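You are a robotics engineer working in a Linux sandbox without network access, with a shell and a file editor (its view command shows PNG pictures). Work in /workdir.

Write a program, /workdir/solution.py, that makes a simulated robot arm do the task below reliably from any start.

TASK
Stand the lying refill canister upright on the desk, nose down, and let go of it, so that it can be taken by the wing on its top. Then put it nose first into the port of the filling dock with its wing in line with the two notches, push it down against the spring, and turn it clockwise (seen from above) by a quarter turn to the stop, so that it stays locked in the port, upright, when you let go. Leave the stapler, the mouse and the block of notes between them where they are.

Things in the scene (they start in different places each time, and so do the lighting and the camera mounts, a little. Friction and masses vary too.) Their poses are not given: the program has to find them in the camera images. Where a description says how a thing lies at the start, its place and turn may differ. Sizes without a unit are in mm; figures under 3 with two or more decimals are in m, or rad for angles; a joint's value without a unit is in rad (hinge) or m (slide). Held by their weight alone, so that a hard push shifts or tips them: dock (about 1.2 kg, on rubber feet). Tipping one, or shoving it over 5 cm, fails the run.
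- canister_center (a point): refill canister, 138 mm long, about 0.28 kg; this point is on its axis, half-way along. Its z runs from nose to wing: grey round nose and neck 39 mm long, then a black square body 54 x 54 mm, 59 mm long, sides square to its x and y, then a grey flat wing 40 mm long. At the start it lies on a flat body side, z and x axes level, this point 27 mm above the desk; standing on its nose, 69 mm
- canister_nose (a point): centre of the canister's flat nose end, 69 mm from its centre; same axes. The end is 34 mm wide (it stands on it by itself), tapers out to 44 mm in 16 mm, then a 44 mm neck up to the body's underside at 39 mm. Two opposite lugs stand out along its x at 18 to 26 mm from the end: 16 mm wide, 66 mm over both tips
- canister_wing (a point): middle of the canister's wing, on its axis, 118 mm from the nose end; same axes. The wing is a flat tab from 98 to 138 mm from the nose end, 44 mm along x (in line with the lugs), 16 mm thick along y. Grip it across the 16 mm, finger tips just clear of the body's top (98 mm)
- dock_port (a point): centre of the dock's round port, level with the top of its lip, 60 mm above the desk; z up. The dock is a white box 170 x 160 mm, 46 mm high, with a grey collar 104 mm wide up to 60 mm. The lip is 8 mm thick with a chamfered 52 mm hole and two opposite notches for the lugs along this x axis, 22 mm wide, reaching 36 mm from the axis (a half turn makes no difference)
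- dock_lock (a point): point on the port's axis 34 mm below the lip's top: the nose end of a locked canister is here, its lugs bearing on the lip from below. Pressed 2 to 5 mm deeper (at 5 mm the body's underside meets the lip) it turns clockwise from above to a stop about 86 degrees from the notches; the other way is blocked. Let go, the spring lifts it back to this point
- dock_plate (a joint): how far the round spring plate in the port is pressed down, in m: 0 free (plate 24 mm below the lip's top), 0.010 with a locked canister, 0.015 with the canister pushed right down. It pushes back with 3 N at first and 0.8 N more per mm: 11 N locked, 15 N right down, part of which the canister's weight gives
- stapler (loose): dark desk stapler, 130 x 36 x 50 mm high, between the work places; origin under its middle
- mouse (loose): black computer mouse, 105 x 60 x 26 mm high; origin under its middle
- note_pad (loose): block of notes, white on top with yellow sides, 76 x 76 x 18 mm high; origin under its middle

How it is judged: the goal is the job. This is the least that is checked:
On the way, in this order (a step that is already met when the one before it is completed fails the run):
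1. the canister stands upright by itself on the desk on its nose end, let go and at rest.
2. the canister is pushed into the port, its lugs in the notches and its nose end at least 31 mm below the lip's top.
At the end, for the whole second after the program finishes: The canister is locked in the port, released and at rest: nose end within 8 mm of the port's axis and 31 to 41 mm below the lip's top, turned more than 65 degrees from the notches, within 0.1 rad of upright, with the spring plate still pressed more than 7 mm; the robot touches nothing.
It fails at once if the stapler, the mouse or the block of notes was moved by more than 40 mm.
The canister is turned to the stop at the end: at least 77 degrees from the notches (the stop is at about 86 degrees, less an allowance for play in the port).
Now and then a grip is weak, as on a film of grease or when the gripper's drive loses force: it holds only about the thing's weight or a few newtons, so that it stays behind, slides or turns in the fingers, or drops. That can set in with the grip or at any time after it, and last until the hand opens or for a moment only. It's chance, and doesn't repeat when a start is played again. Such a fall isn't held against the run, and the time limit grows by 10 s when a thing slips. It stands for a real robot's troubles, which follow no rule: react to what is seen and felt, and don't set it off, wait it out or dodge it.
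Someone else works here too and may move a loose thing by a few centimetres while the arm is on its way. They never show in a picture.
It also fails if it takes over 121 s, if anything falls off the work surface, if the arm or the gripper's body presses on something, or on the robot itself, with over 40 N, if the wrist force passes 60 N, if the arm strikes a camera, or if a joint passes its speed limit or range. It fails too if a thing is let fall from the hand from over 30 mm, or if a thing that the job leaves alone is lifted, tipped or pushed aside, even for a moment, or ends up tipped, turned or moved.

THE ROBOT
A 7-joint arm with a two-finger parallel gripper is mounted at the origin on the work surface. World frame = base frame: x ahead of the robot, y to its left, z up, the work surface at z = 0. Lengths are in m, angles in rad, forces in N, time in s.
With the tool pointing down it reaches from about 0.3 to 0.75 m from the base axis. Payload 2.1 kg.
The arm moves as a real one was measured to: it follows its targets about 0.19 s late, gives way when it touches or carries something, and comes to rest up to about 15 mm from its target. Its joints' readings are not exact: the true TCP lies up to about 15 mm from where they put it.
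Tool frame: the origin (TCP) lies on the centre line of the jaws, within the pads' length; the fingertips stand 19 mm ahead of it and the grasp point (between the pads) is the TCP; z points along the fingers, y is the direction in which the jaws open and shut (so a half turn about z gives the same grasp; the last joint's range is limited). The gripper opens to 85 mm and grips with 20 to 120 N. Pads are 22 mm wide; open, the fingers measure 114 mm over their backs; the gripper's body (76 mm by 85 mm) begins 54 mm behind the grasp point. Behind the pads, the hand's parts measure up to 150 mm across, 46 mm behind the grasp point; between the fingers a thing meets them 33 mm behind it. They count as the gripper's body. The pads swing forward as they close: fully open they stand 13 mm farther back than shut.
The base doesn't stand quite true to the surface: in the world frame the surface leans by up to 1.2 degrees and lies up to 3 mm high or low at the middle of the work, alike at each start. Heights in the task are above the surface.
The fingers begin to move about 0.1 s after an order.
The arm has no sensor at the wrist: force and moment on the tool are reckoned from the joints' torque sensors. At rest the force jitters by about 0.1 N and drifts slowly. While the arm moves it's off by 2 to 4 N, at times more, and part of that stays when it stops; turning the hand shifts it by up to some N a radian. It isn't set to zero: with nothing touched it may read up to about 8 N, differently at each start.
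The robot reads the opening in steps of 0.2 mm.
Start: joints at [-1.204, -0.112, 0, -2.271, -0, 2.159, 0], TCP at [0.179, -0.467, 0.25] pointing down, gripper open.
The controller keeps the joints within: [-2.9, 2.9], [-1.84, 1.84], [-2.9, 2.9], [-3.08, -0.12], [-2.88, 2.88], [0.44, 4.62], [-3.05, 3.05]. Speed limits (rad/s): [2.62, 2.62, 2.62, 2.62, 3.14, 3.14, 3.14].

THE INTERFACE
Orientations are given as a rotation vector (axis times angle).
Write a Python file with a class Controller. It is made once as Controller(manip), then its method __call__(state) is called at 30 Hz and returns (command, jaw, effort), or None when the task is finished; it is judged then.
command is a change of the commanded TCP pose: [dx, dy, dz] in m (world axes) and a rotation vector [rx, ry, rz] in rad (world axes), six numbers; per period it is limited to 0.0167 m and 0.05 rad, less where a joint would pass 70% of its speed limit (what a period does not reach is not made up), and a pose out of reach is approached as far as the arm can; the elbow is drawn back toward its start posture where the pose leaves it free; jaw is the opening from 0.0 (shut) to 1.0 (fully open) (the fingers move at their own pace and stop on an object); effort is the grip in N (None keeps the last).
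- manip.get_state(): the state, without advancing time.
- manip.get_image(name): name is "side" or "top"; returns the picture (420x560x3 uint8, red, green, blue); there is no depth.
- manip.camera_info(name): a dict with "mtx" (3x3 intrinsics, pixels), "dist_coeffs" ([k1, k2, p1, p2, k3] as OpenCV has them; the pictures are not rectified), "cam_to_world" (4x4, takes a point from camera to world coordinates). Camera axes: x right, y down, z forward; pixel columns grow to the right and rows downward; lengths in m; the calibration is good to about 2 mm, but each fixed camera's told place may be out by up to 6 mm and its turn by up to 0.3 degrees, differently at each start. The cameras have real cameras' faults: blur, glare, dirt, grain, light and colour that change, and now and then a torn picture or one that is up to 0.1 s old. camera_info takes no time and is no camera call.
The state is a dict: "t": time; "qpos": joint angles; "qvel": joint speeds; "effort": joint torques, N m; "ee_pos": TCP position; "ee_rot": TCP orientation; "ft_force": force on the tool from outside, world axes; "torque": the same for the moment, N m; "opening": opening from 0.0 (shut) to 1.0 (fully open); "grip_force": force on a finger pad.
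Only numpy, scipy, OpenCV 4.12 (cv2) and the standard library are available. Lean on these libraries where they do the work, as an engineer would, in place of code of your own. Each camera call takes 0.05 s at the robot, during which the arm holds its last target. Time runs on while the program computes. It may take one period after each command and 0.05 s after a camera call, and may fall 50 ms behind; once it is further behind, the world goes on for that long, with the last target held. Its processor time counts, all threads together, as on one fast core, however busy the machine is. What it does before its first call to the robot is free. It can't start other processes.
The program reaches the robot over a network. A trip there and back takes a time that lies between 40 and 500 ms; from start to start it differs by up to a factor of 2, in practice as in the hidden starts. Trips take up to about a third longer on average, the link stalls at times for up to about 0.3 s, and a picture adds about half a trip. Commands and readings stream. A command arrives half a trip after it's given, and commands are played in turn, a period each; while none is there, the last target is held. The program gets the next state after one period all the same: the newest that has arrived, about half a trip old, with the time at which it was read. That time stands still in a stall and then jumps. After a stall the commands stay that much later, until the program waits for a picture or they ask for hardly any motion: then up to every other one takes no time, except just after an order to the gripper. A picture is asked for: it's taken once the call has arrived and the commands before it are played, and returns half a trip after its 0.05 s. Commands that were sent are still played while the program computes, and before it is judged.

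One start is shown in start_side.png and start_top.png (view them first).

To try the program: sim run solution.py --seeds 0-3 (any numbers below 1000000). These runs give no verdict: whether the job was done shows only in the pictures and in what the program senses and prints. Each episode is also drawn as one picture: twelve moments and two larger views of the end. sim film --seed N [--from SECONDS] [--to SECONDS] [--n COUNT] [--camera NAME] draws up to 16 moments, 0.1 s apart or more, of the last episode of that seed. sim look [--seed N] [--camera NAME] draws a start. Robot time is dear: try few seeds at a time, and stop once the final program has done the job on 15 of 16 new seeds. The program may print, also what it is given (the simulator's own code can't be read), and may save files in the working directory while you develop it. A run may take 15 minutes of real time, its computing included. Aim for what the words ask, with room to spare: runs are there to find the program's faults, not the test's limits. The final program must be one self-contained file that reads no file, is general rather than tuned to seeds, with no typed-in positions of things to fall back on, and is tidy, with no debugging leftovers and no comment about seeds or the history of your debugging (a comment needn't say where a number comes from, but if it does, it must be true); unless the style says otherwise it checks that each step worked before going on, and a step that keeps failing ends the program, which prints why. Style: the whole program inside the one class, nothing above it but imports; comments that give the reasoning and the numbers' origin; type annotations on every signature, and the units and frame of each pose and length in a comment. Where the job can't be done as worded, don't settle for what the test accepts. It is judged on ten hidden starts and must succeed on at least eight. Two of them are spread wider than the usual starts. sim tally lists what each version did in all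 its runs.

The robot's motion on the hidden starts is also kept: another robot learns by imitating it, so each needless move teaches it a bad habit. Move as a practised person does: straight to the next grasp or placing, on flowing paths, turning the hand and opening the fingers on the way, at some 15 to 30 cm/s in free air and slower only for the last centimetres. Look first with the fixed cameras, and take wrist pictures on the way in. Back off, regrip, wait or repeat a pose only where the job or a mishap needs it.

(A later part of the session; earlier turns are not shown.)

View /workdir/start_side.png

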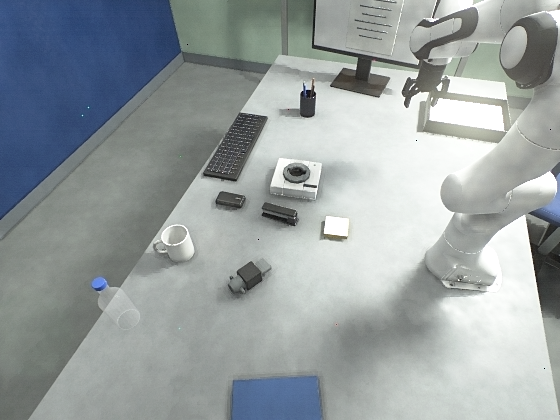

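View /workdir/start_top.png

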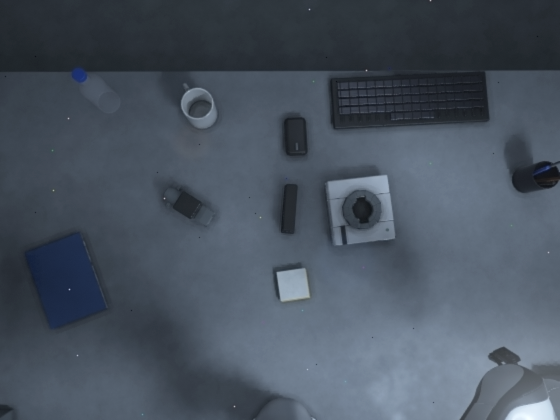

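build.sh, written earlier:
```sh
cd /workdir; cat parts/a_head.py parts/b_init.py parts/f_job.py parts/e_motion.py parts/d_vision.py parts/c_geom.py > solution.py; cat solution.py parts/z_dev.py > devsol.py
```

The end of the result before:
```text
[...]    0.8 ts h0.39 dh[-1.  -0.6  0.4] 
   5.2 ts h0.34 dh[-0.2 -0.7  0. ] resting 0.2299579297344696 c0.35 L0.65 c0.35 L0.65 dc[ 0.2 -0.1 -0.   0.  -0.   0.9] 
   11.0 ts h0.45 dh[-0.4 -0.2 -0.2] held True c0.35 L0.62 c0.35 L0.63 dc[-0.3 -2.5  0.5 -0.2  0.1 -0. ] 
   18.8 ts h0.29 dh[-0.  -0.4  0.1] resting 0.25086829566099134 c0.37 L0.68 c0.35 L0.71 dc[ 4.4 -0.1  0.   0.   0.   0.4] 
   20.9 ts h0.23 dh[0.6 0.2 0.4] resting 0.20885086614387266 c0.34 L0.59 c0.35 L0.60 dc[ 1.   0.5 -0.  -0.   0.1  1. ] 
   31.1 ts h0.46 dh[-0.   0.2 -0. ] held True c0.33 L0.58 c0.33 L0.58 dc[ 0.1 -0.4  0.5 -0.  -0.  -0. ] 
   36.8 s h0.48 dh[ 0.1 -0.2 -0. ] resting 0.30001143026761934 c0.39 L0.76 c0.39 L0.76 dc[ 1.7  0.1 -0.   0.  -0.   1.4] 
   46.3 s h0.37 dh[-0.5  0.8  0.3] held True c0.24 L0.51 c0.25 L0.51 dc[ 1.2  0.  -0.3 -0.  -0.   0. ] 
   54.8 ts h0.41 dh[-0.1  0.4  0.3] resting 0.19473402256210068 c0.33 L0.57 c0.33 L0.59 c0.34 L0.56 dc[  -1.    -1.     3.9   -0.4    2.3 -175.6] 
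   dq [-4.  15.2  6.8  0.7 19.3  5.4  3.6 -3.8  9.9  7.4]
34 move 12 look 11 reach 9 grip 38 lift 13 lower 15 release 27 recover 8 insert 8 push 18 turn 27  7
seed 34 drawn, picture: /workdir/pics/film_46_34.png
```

```bash
cd /workdir && sh build.sh && md5sum solution.py && sim run solution.py --seeds 100-103 | tee v1.log
```

```text
50318b96cf804d003fbe7e3b88ea248b  solution.py
seed 100: ran (33.47 s, 1.48 s of it while the program computed)
  peaks (forces smoothed over 0.04 s; joint_speed as a share of its limit): {'wrist_N': 28.74, 'joint_speed': 0.48}
  printed:
    Locked at 31.8 s; the cameras read 84 degrees.
seed 101: ran (33.01 s, 1.45 s of it while the program computed)
  peaks (forces smoothed over 0.04 s; joint_speed as a share of its limit): {'wrist_N': 29.03, 'joint_speed': 0.54}
  printed:
    Locked at 31.5 s; the cameras read 84 degrees.
seed 102: ran (31.41 s, 1.45 s of it while the program computed)
  peaks (forces smoothed over 0.04 s; joint_speed as a share of its limit): {'wrist_N': 33.3, 'joint_speed': 0.52}; upsets: ['canister was moved 26 mm at 2.9 s']
  printed:
    Locked at 29.9 s; the cameras read 83 degrees.
seed 103: ran (32.57 s, 1.68 s of it while the program computed)
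  peaks (forces smoothed over 0.04 s; joint_speed as a share of its limit): {'wrist_N': 17.31, 'joint_speed': 0.51}; upsets: ['canister was moved 18 mm at 4.3 s']
  printed:
    Locked at 31.0 s; the cameras read 88 degrees.
seed 100 drawn, picture: /workdir/pics/film_50_100.png
seed 101 drawn, picture: /workdir/pics/film_50_101.png
seed 102 drawn, picture: /workdir/pics/film_50_102.png
seed 103 drawn, picture: /workdir/pics/film_50_103.png
4 run
```

```bash
cd /workdir && cat > mont.py <<'EOF'
import cv2,sys,glob,numpy as np
R=[]
for s in sys.argv[1:]:
    f=sorted(glob.glob(f'pics/film_*_{s}.png'),key=lambda p:int(p.split('_')[1]))[-1];im=cv2.imread(f)
    a=cv2.resize(im[:225,:300],(600,450),interpolation=cv2.INTER_CUBIC);b=im[675:,600:]
    a,b=[cv2.resize(k[110:380,110:440],None,fx=1.45,fy=1.45,interpolation=cv2.INTER_CUBIC) for k in(a,b)]
    cv2.putText(a,s+' start',(4,18),0,.6,(0,255,255),2);cv2.putText(b,'end',(4,18),0,.6,(0,255,255),2);R.append(np.hstack([a,b]))
R+=[R[0]*0]*(len(R)%2)
cv2.imwrite('m.png',np.vstack([np.hstack(R[i:i+2]) for i in range(0,len(R),2)]))
EOF
python3 mont.py 100 101 102 103
```

View /workdir/m.png

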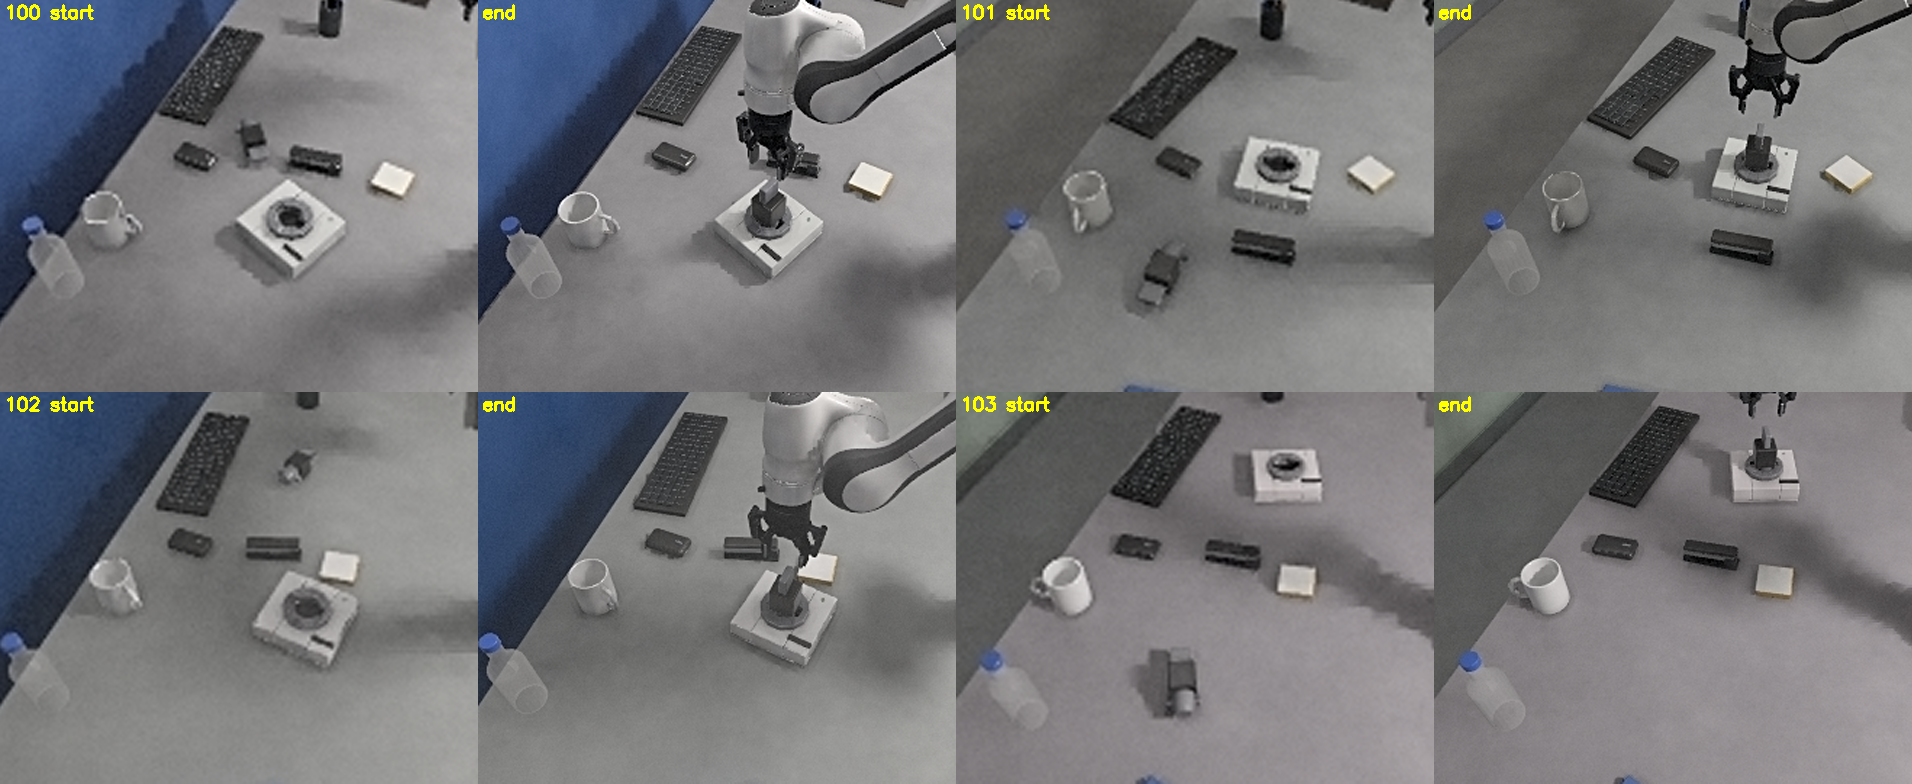

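```bash
cd /workdir && sim film --seed 100 --from 5 --to 17 --n 8 --camera top; sim film --seed 100 --from 5 --to 17 --n 8 --camera side; sim look --help | head -20
```

```text
picture: /workdir/pics/part_1_100.png
picture: /workdir/pics/part_2_100.png
usage: sim look [-h] [--seed SEED] [--camera CAMERA]

options:
  -h, --help       show this help message and exit
  --seed SEED
  --camera CAMERA
```

View /workdir/pics/part_1_100.png

View /workdir/pics/part_2_100.png

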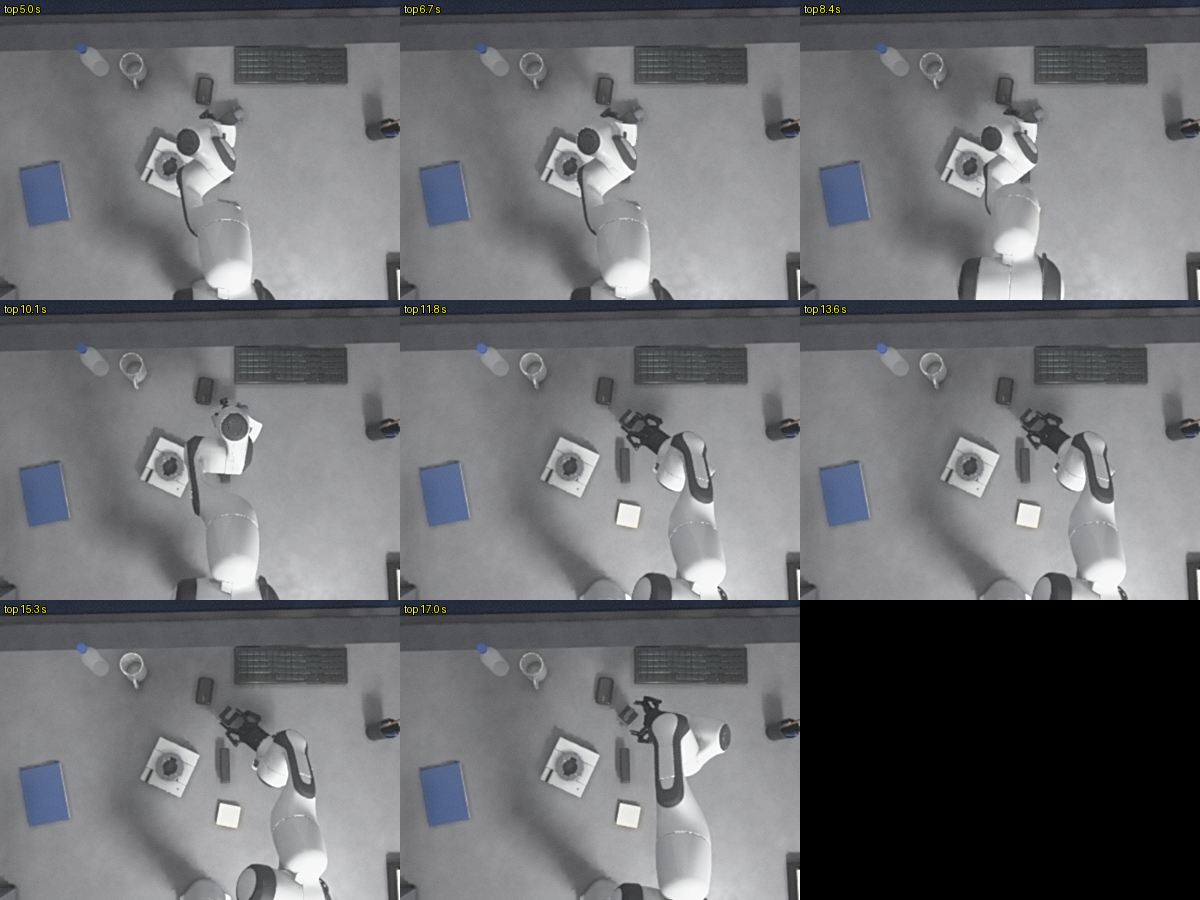

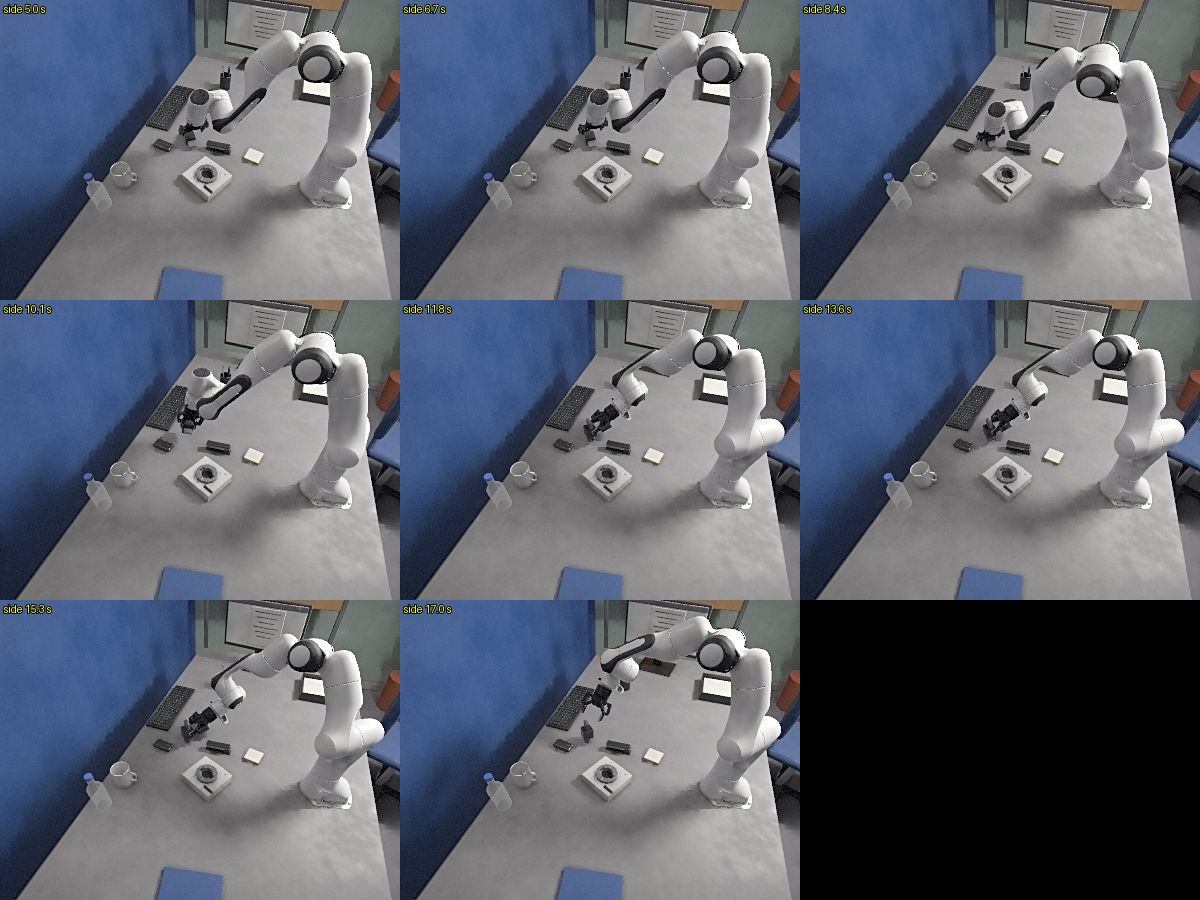

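```bash
cd /workdir && sim run solution.py --seeds 104-107 | tee v2.log | grep -v -e drawn -e printed; python3 mont.py 104 105 106 107
```

View /workdir/m.png

```text
seed 104: ran (34.55 s, 1.63 s of it while the program computed)
  peaks (forces smoothed over 0.04 s; joint_speed as a share of its limit): {'wrist_N': 18.53, 'joint_speed': 0.51}
    Locked at 32.9 s; the cameras read 87 degrees.
seed 105: ran (37.21 s, 1.66 s of it while the program computed)
  peaks (forces smoothed over 0.04 s; joint_speed as a share of its limit): {'wrist_N': 17.52, 'joint_speed': 0.52}; upsets: ['canister was moved 29 mm at 3.3 s']
    Locked at 35.5 s; the cameras read 87 degrees.
seed 106: ran (33.25 s, 1.29 s of it while the program computed)
  peaks (forces smoothed over 0.04 s; joint_speed as a share of its limit): {'wrist_N': 21.52, 'joint_speed': 0.52}
    Locked at 31.6 s; the cameras read 82 degrees.
seed 107: ran (33.76 s, 1.5 s of it while the program computed)
  peaks (forces smoothed over 0.04 s; joint_speed as a share of its limit): {'wrist_N': 20.9, 'joint_speed': 0.51}
    Locked at 32.2 s; the cameras read 84 degrees.
4 run
```

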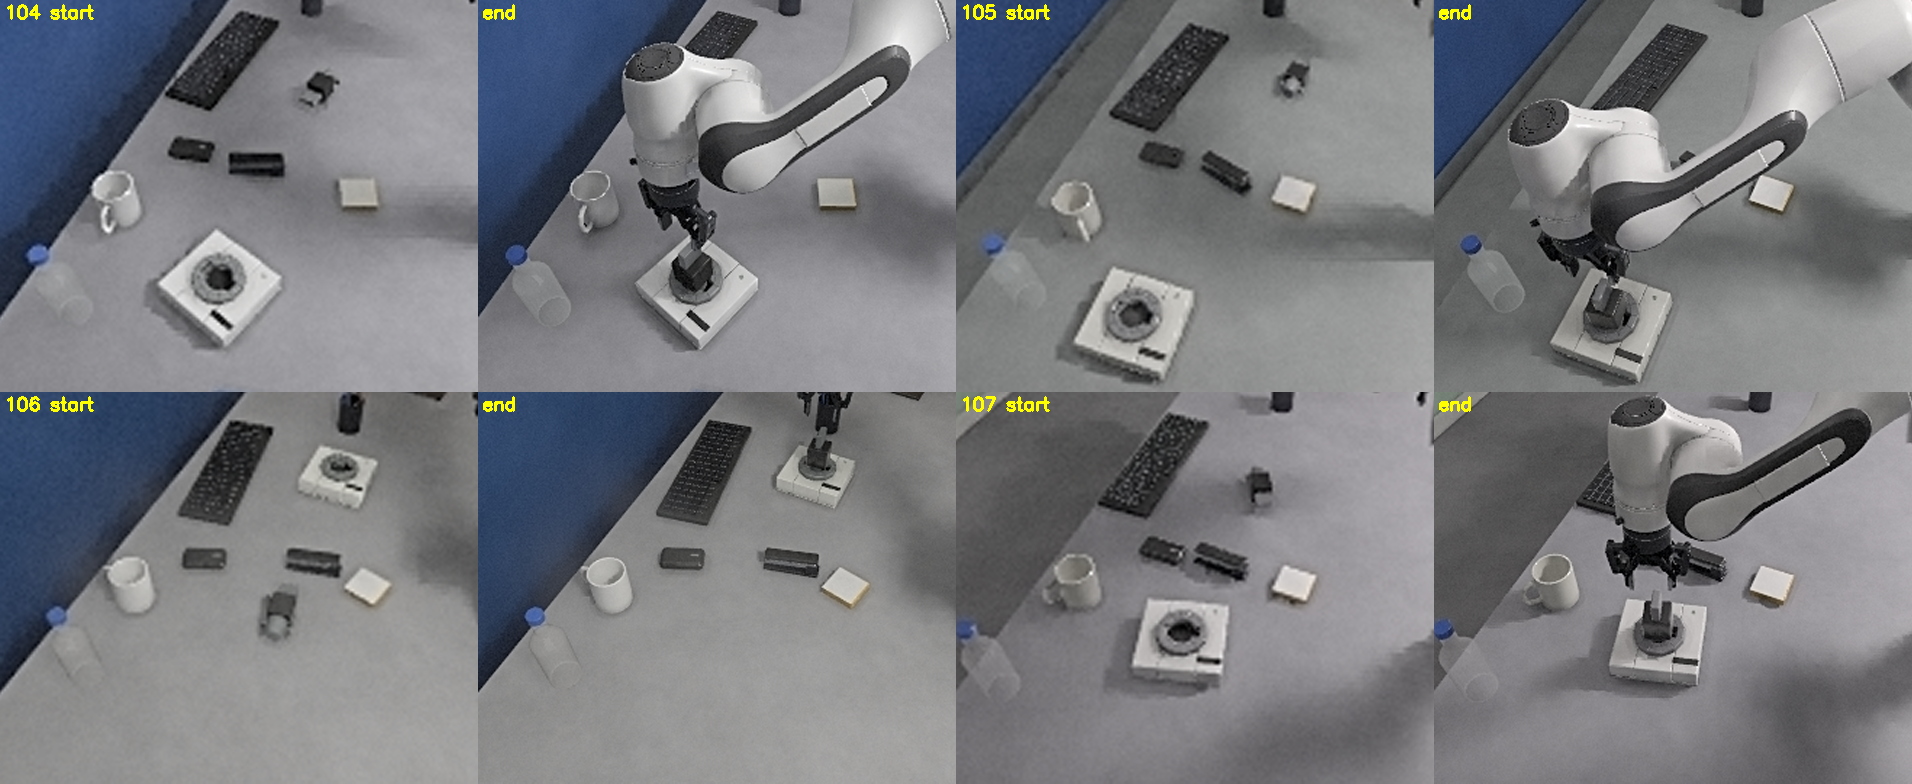

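```bash
cd /workdir && sim run solution.py --seeds 108-111 | tee v3.log | grep -v -e drawn -e printed; python3 mont.py 108 109 110 111
```

View /workdir/m.png

```text
seed 108: ran (32.87 s, 1.41 s of it while the program computed)
  peaks (forces smoothed over 0.04 s; joint_speed as a share of its limit): {'wrist_N': 19.45, 'joint_speed': 0.51}; upsets: ['canister was moved 27 mm at 2.9 s']
    Locked at 31.3 s; the cameras read 82 degrees.
seed 109: ran (35.73 s, 1.46 s of it while the program computed)
  peaks (forces smoothed over 0.04 s; joint_speed as a share of its limit): {'wrist_N': 24.17, 'joint_speed': 0.52}
    Locked at 34.1 s; the cameras read 84 degrees.
seed 110: ran (33.03 s, 1.45 s of it while the program computed)
  peaks (forces smoothed over 0.04 s; joint_speed as a share of its limit): {'wrist_N': 25.01, 'joint_speed': 0.49}
    Locked at 31.4 s; the cameras read 85 degrees.
seed 111: ran (32.69 s, 1.61 s of it while the program computed)
  peaks (forces smoothed over 0.04 s; joint_speed as a share of its limit): {'wrist_N': 22.17, 'joint_speed': 0.54}
    Locked at 31.0 s; the cameras read 87 degrees.
4 run
```

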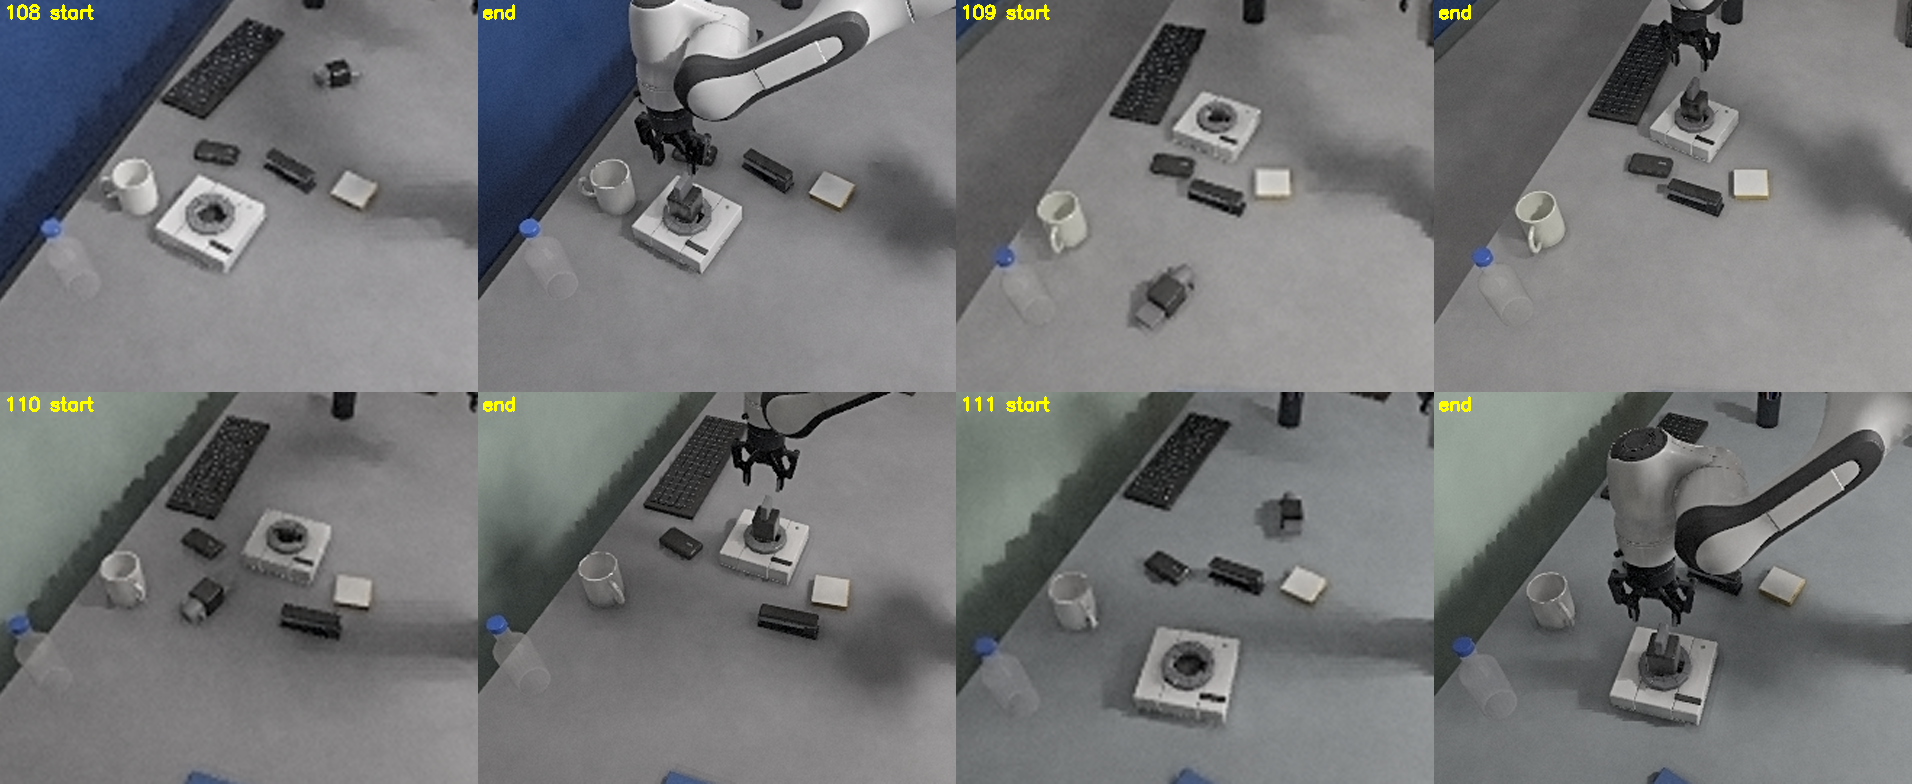

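```bash
cd /workdir && sim run solution.py --seeds 112-115 | tee v4.log | grep -v -e drawn -e printed; python3 mont.py 112 113 114 115
```

View /workdir/m.png

```text
seed 112: ran (31.61 s, 1.29 s of it while the program computed)
  peaks (forces smoothed over 0.04 s; joint_speed as a share of its limit): {'wrist_N': 18.91, 'joint_speed': 0.51}
    Locked at 30.0 s; the cameras read 86 degrees.
seed 113: ran (31.79 s, 1.61 s of it while the program computed)
  peaks (forces smoothed over 0.04 s; joint_speed as a share of its limit): {'wrist_N': 23.42, 'joint_speed': 0.53}
    Locked at 30.2 s; the cameras read 84 degrees.
seed 114: ran (31.46 s, 1.38 s of it while the program computed)
  peaks (forces smoothed over 0.04 s; joint_speed as a share of its limit): {'wrist_N': 18.92, 'joint_speed': 0.52}
    Locked at 29.9 s; the cameras read 85 degrees.
seed 115: ran (36.4 s, 1.46 s of it while the program computed)
  peaks (forces smoothed over 0.04 s; joint_speed as a share of its limit): {'wrist_N': 20.59, 'joint_speed': 0.51}
    Locked at 34.8 s; the cameras read 87 degrees.
4 run
```

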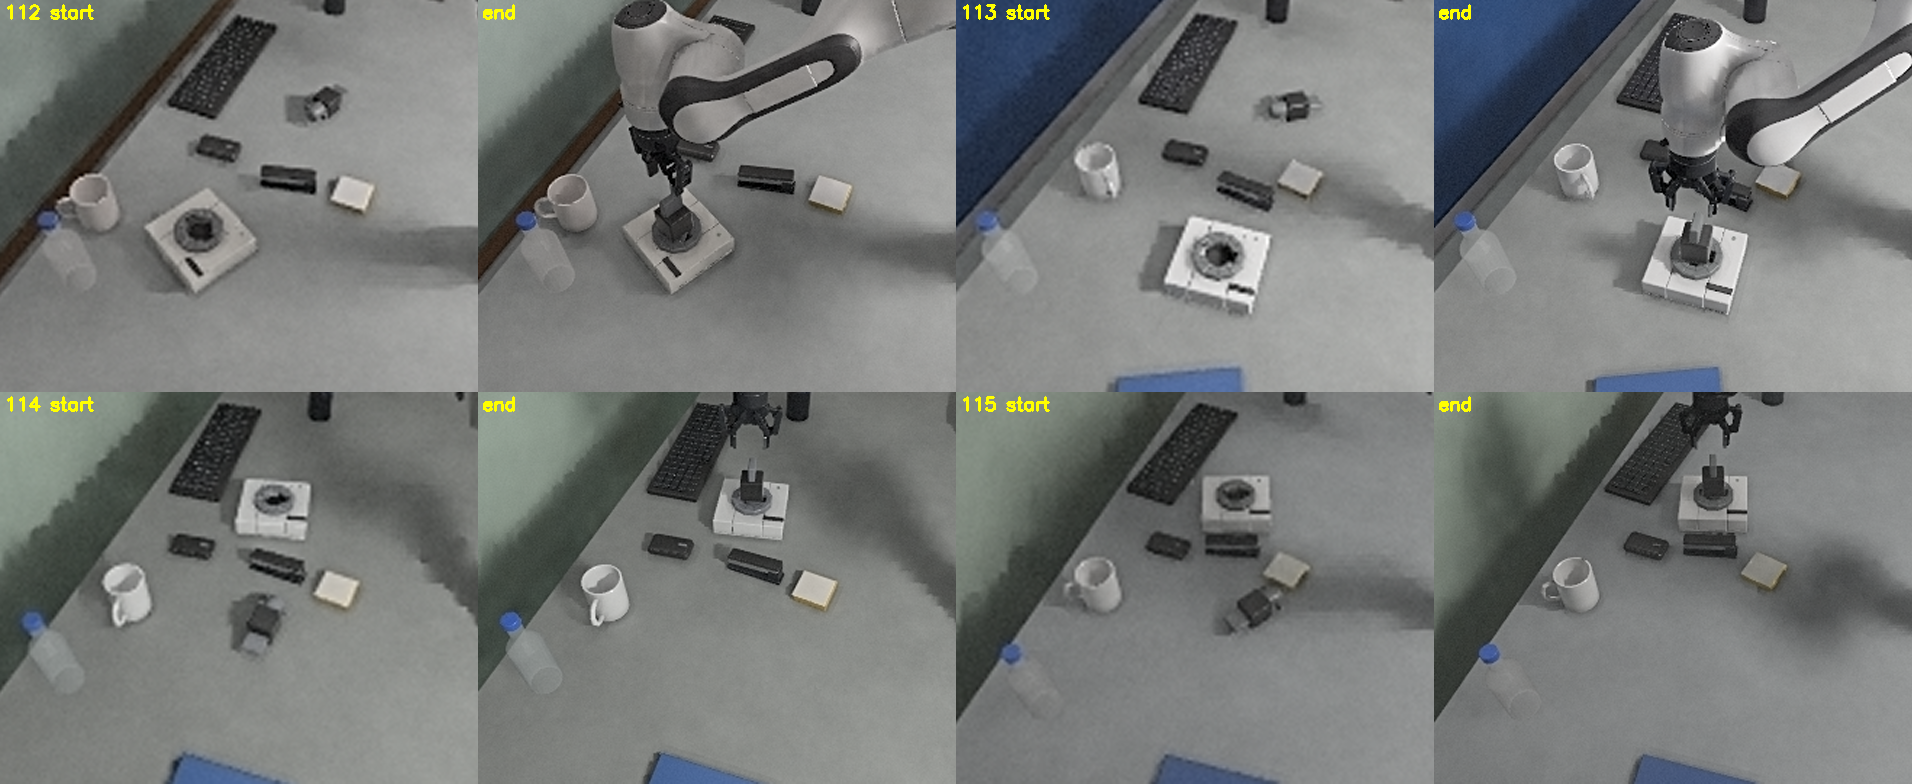

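```bash
cd /workdir && python3 - <<'EOF'
import subprocess,cv2,glob,re,numpy as np
R=[]
for s in (104,105,107,108,111,113):
    o=subprocess.run(f'sim look --seed {s} --camera top',shell=True,capture_output=True,text=True).stdout
    a=cv2.resize(cv2.imread(re.search(r'/\S+\.png',o)[0]),(600,450));b=cv2.imread(sorted(glob.glob(f'pics/film_*_{s}.png'))[-1])[675:,:600]
    a,b=a[60:380,150:450].copy(),b[60:380,150:450];cv2.putText(a,str(s),(4,18),0,.6,(0,255,255),2);R.append(np.hstack([a,b]))
cv2.imwrite('m.png',np.vstack([np.hstack(R[:3]),np.hstack(R[3:])]))
import ast
t=ast.parse(open('solution.py').read());print([type(n).__name__ for n in t.body])
for n in ast.walk(t):
    if isinstance(n,ast.Lambda):print('lambda',n.lineno)
    if isinstance(n,ast.FunctionDef) and (n.returns is None or any(a.annotation is None and a.arg not in('self','cls') for a in n.args.args)):print('unannotated',n.name)
src=open('solution.py').read()
for w in set(re.findall(r'def (_\w+)',src))|set(re.findall(r'^    ([A-Z_]+) =',src,re.M)):
    if len(re.findall(r'\b'+w+r'\b',src))<2:print('unused',w)
EOF
grep -n -i -e seed -e debug -e 'open(' solution.py; md5sum solution.py; wc -l solution.py; sim tally | tail -40
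```

View /workdir/m.png

```text
['ImportFrom', 'ImportFrom', 'ImportFrom', 'ImportFrom', 'ImportFrom', 'Import', 'Import', 'ImportFrom', 'ImportFrom', 'ImportFrom', 'ImportFrom', 'ClassDef']
unused __init__
unused __call__
50318b96cf804d003fbe7e3b88ea248b  solution.py
1388 solution.py
versions 1-3: 20 runs
version 4, devsol.py: 1 runs, on seeds 4; peak wrist force 8 N, highest fall 0 mm, largest shift of a thing to be left alone 0 mm
version 5, devsol.py: 1 runs, on seeds 4; peak wrist force 26 N, highest fall 0 mm, largest shift of a thing to be left alone 0 mm
version 6, devsol.py: 3 runs, on seeds 3,13,16; peak wrist force 36 N, highest fall 0 mm, largest shift of a thing to be left alone 0 mm
version 7, devsol.py: 4 runs, on seeds 13,16,20-21; peak wrist force 40 N, highest fall 0 mm, largest shift of a thing to be left alone 0 mm
version 8, devsol.py: 4 runs, on seeds 22-25; peak wrist force 23 N, highest fall 0 mm, largest shift of a thing to be left alone 0 mm
version 9, devsol.py: 4 runs, on seeds 24-27; peak wrist force 23 N, highest fall 0 mm, largest shift of a thing to be left alone 0 mm
version 10, injsol.py: 2 runs, on seeds 27-28; peak wrist force 17 N, highest fall 70 mm, largest shift of a thing to be left alone 34 mm
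version 11, injsol.py: 1 runs, on seeds 29; peak wrist force 21 N, highest fall 0 mm, largest shift of a thing to be left alone 0 mm
version 12, injsol.py: 1 runs, on seeds 30; peak wrist force 28 N, highest fall 0 mm, largest shift of a thing to be left alone 0 mm
version 13, devsol.py: 4 runs, on seeds 30-33; peak wrist force 29 N, highest fall 0 mm, largest shift of a thing to be left alone 0 mm
version 14, injsol.py: 1 runs, on seeds 34; peak wrist force 21 N, highest fall 0 mm, largest shift of a thing to be left alone 0 mm
version 15, solution.py as it stands: 16 runs, on seeds 100-115; peak wrist force 33 N, highest fall 0 mm, largest shift of a thing to be left alone 0 mm
```

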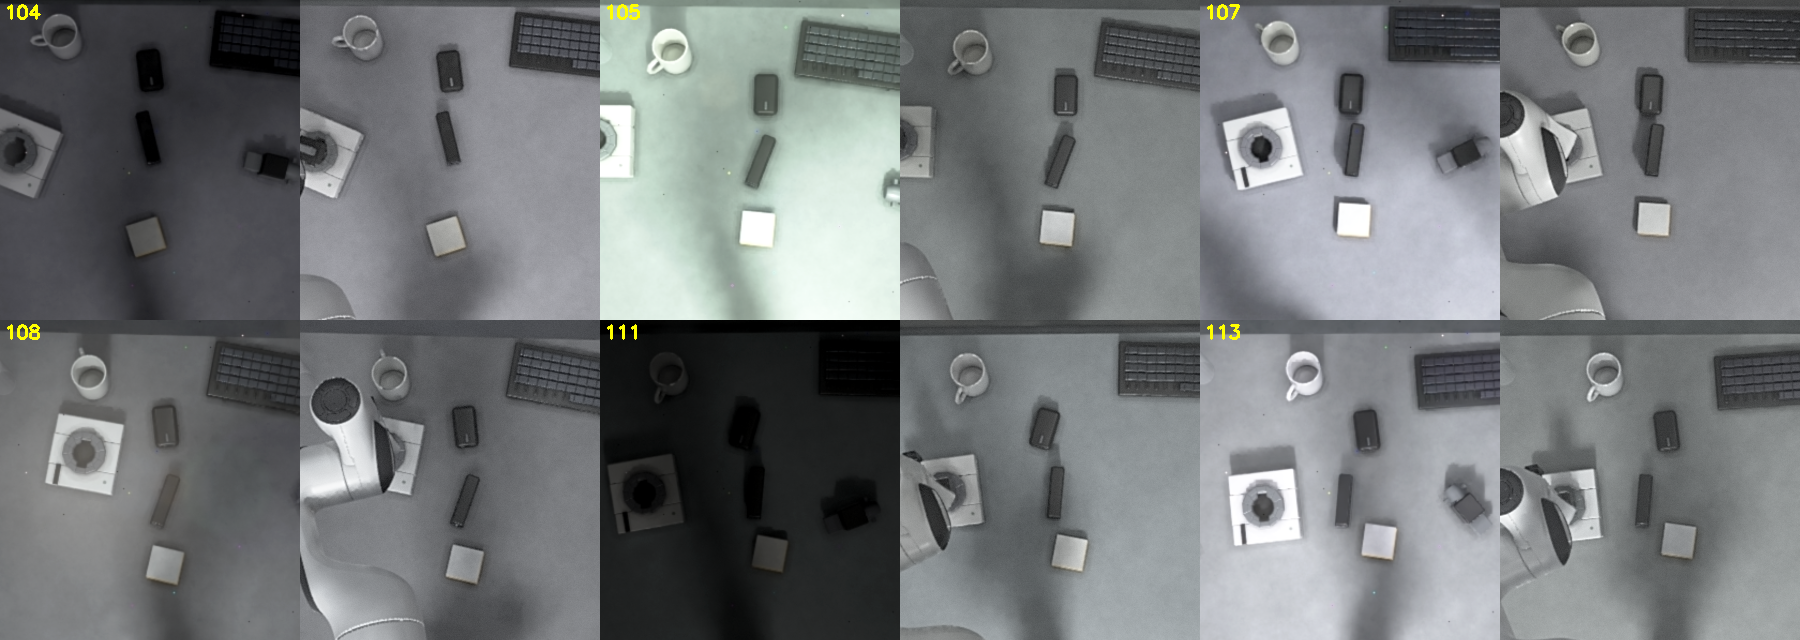

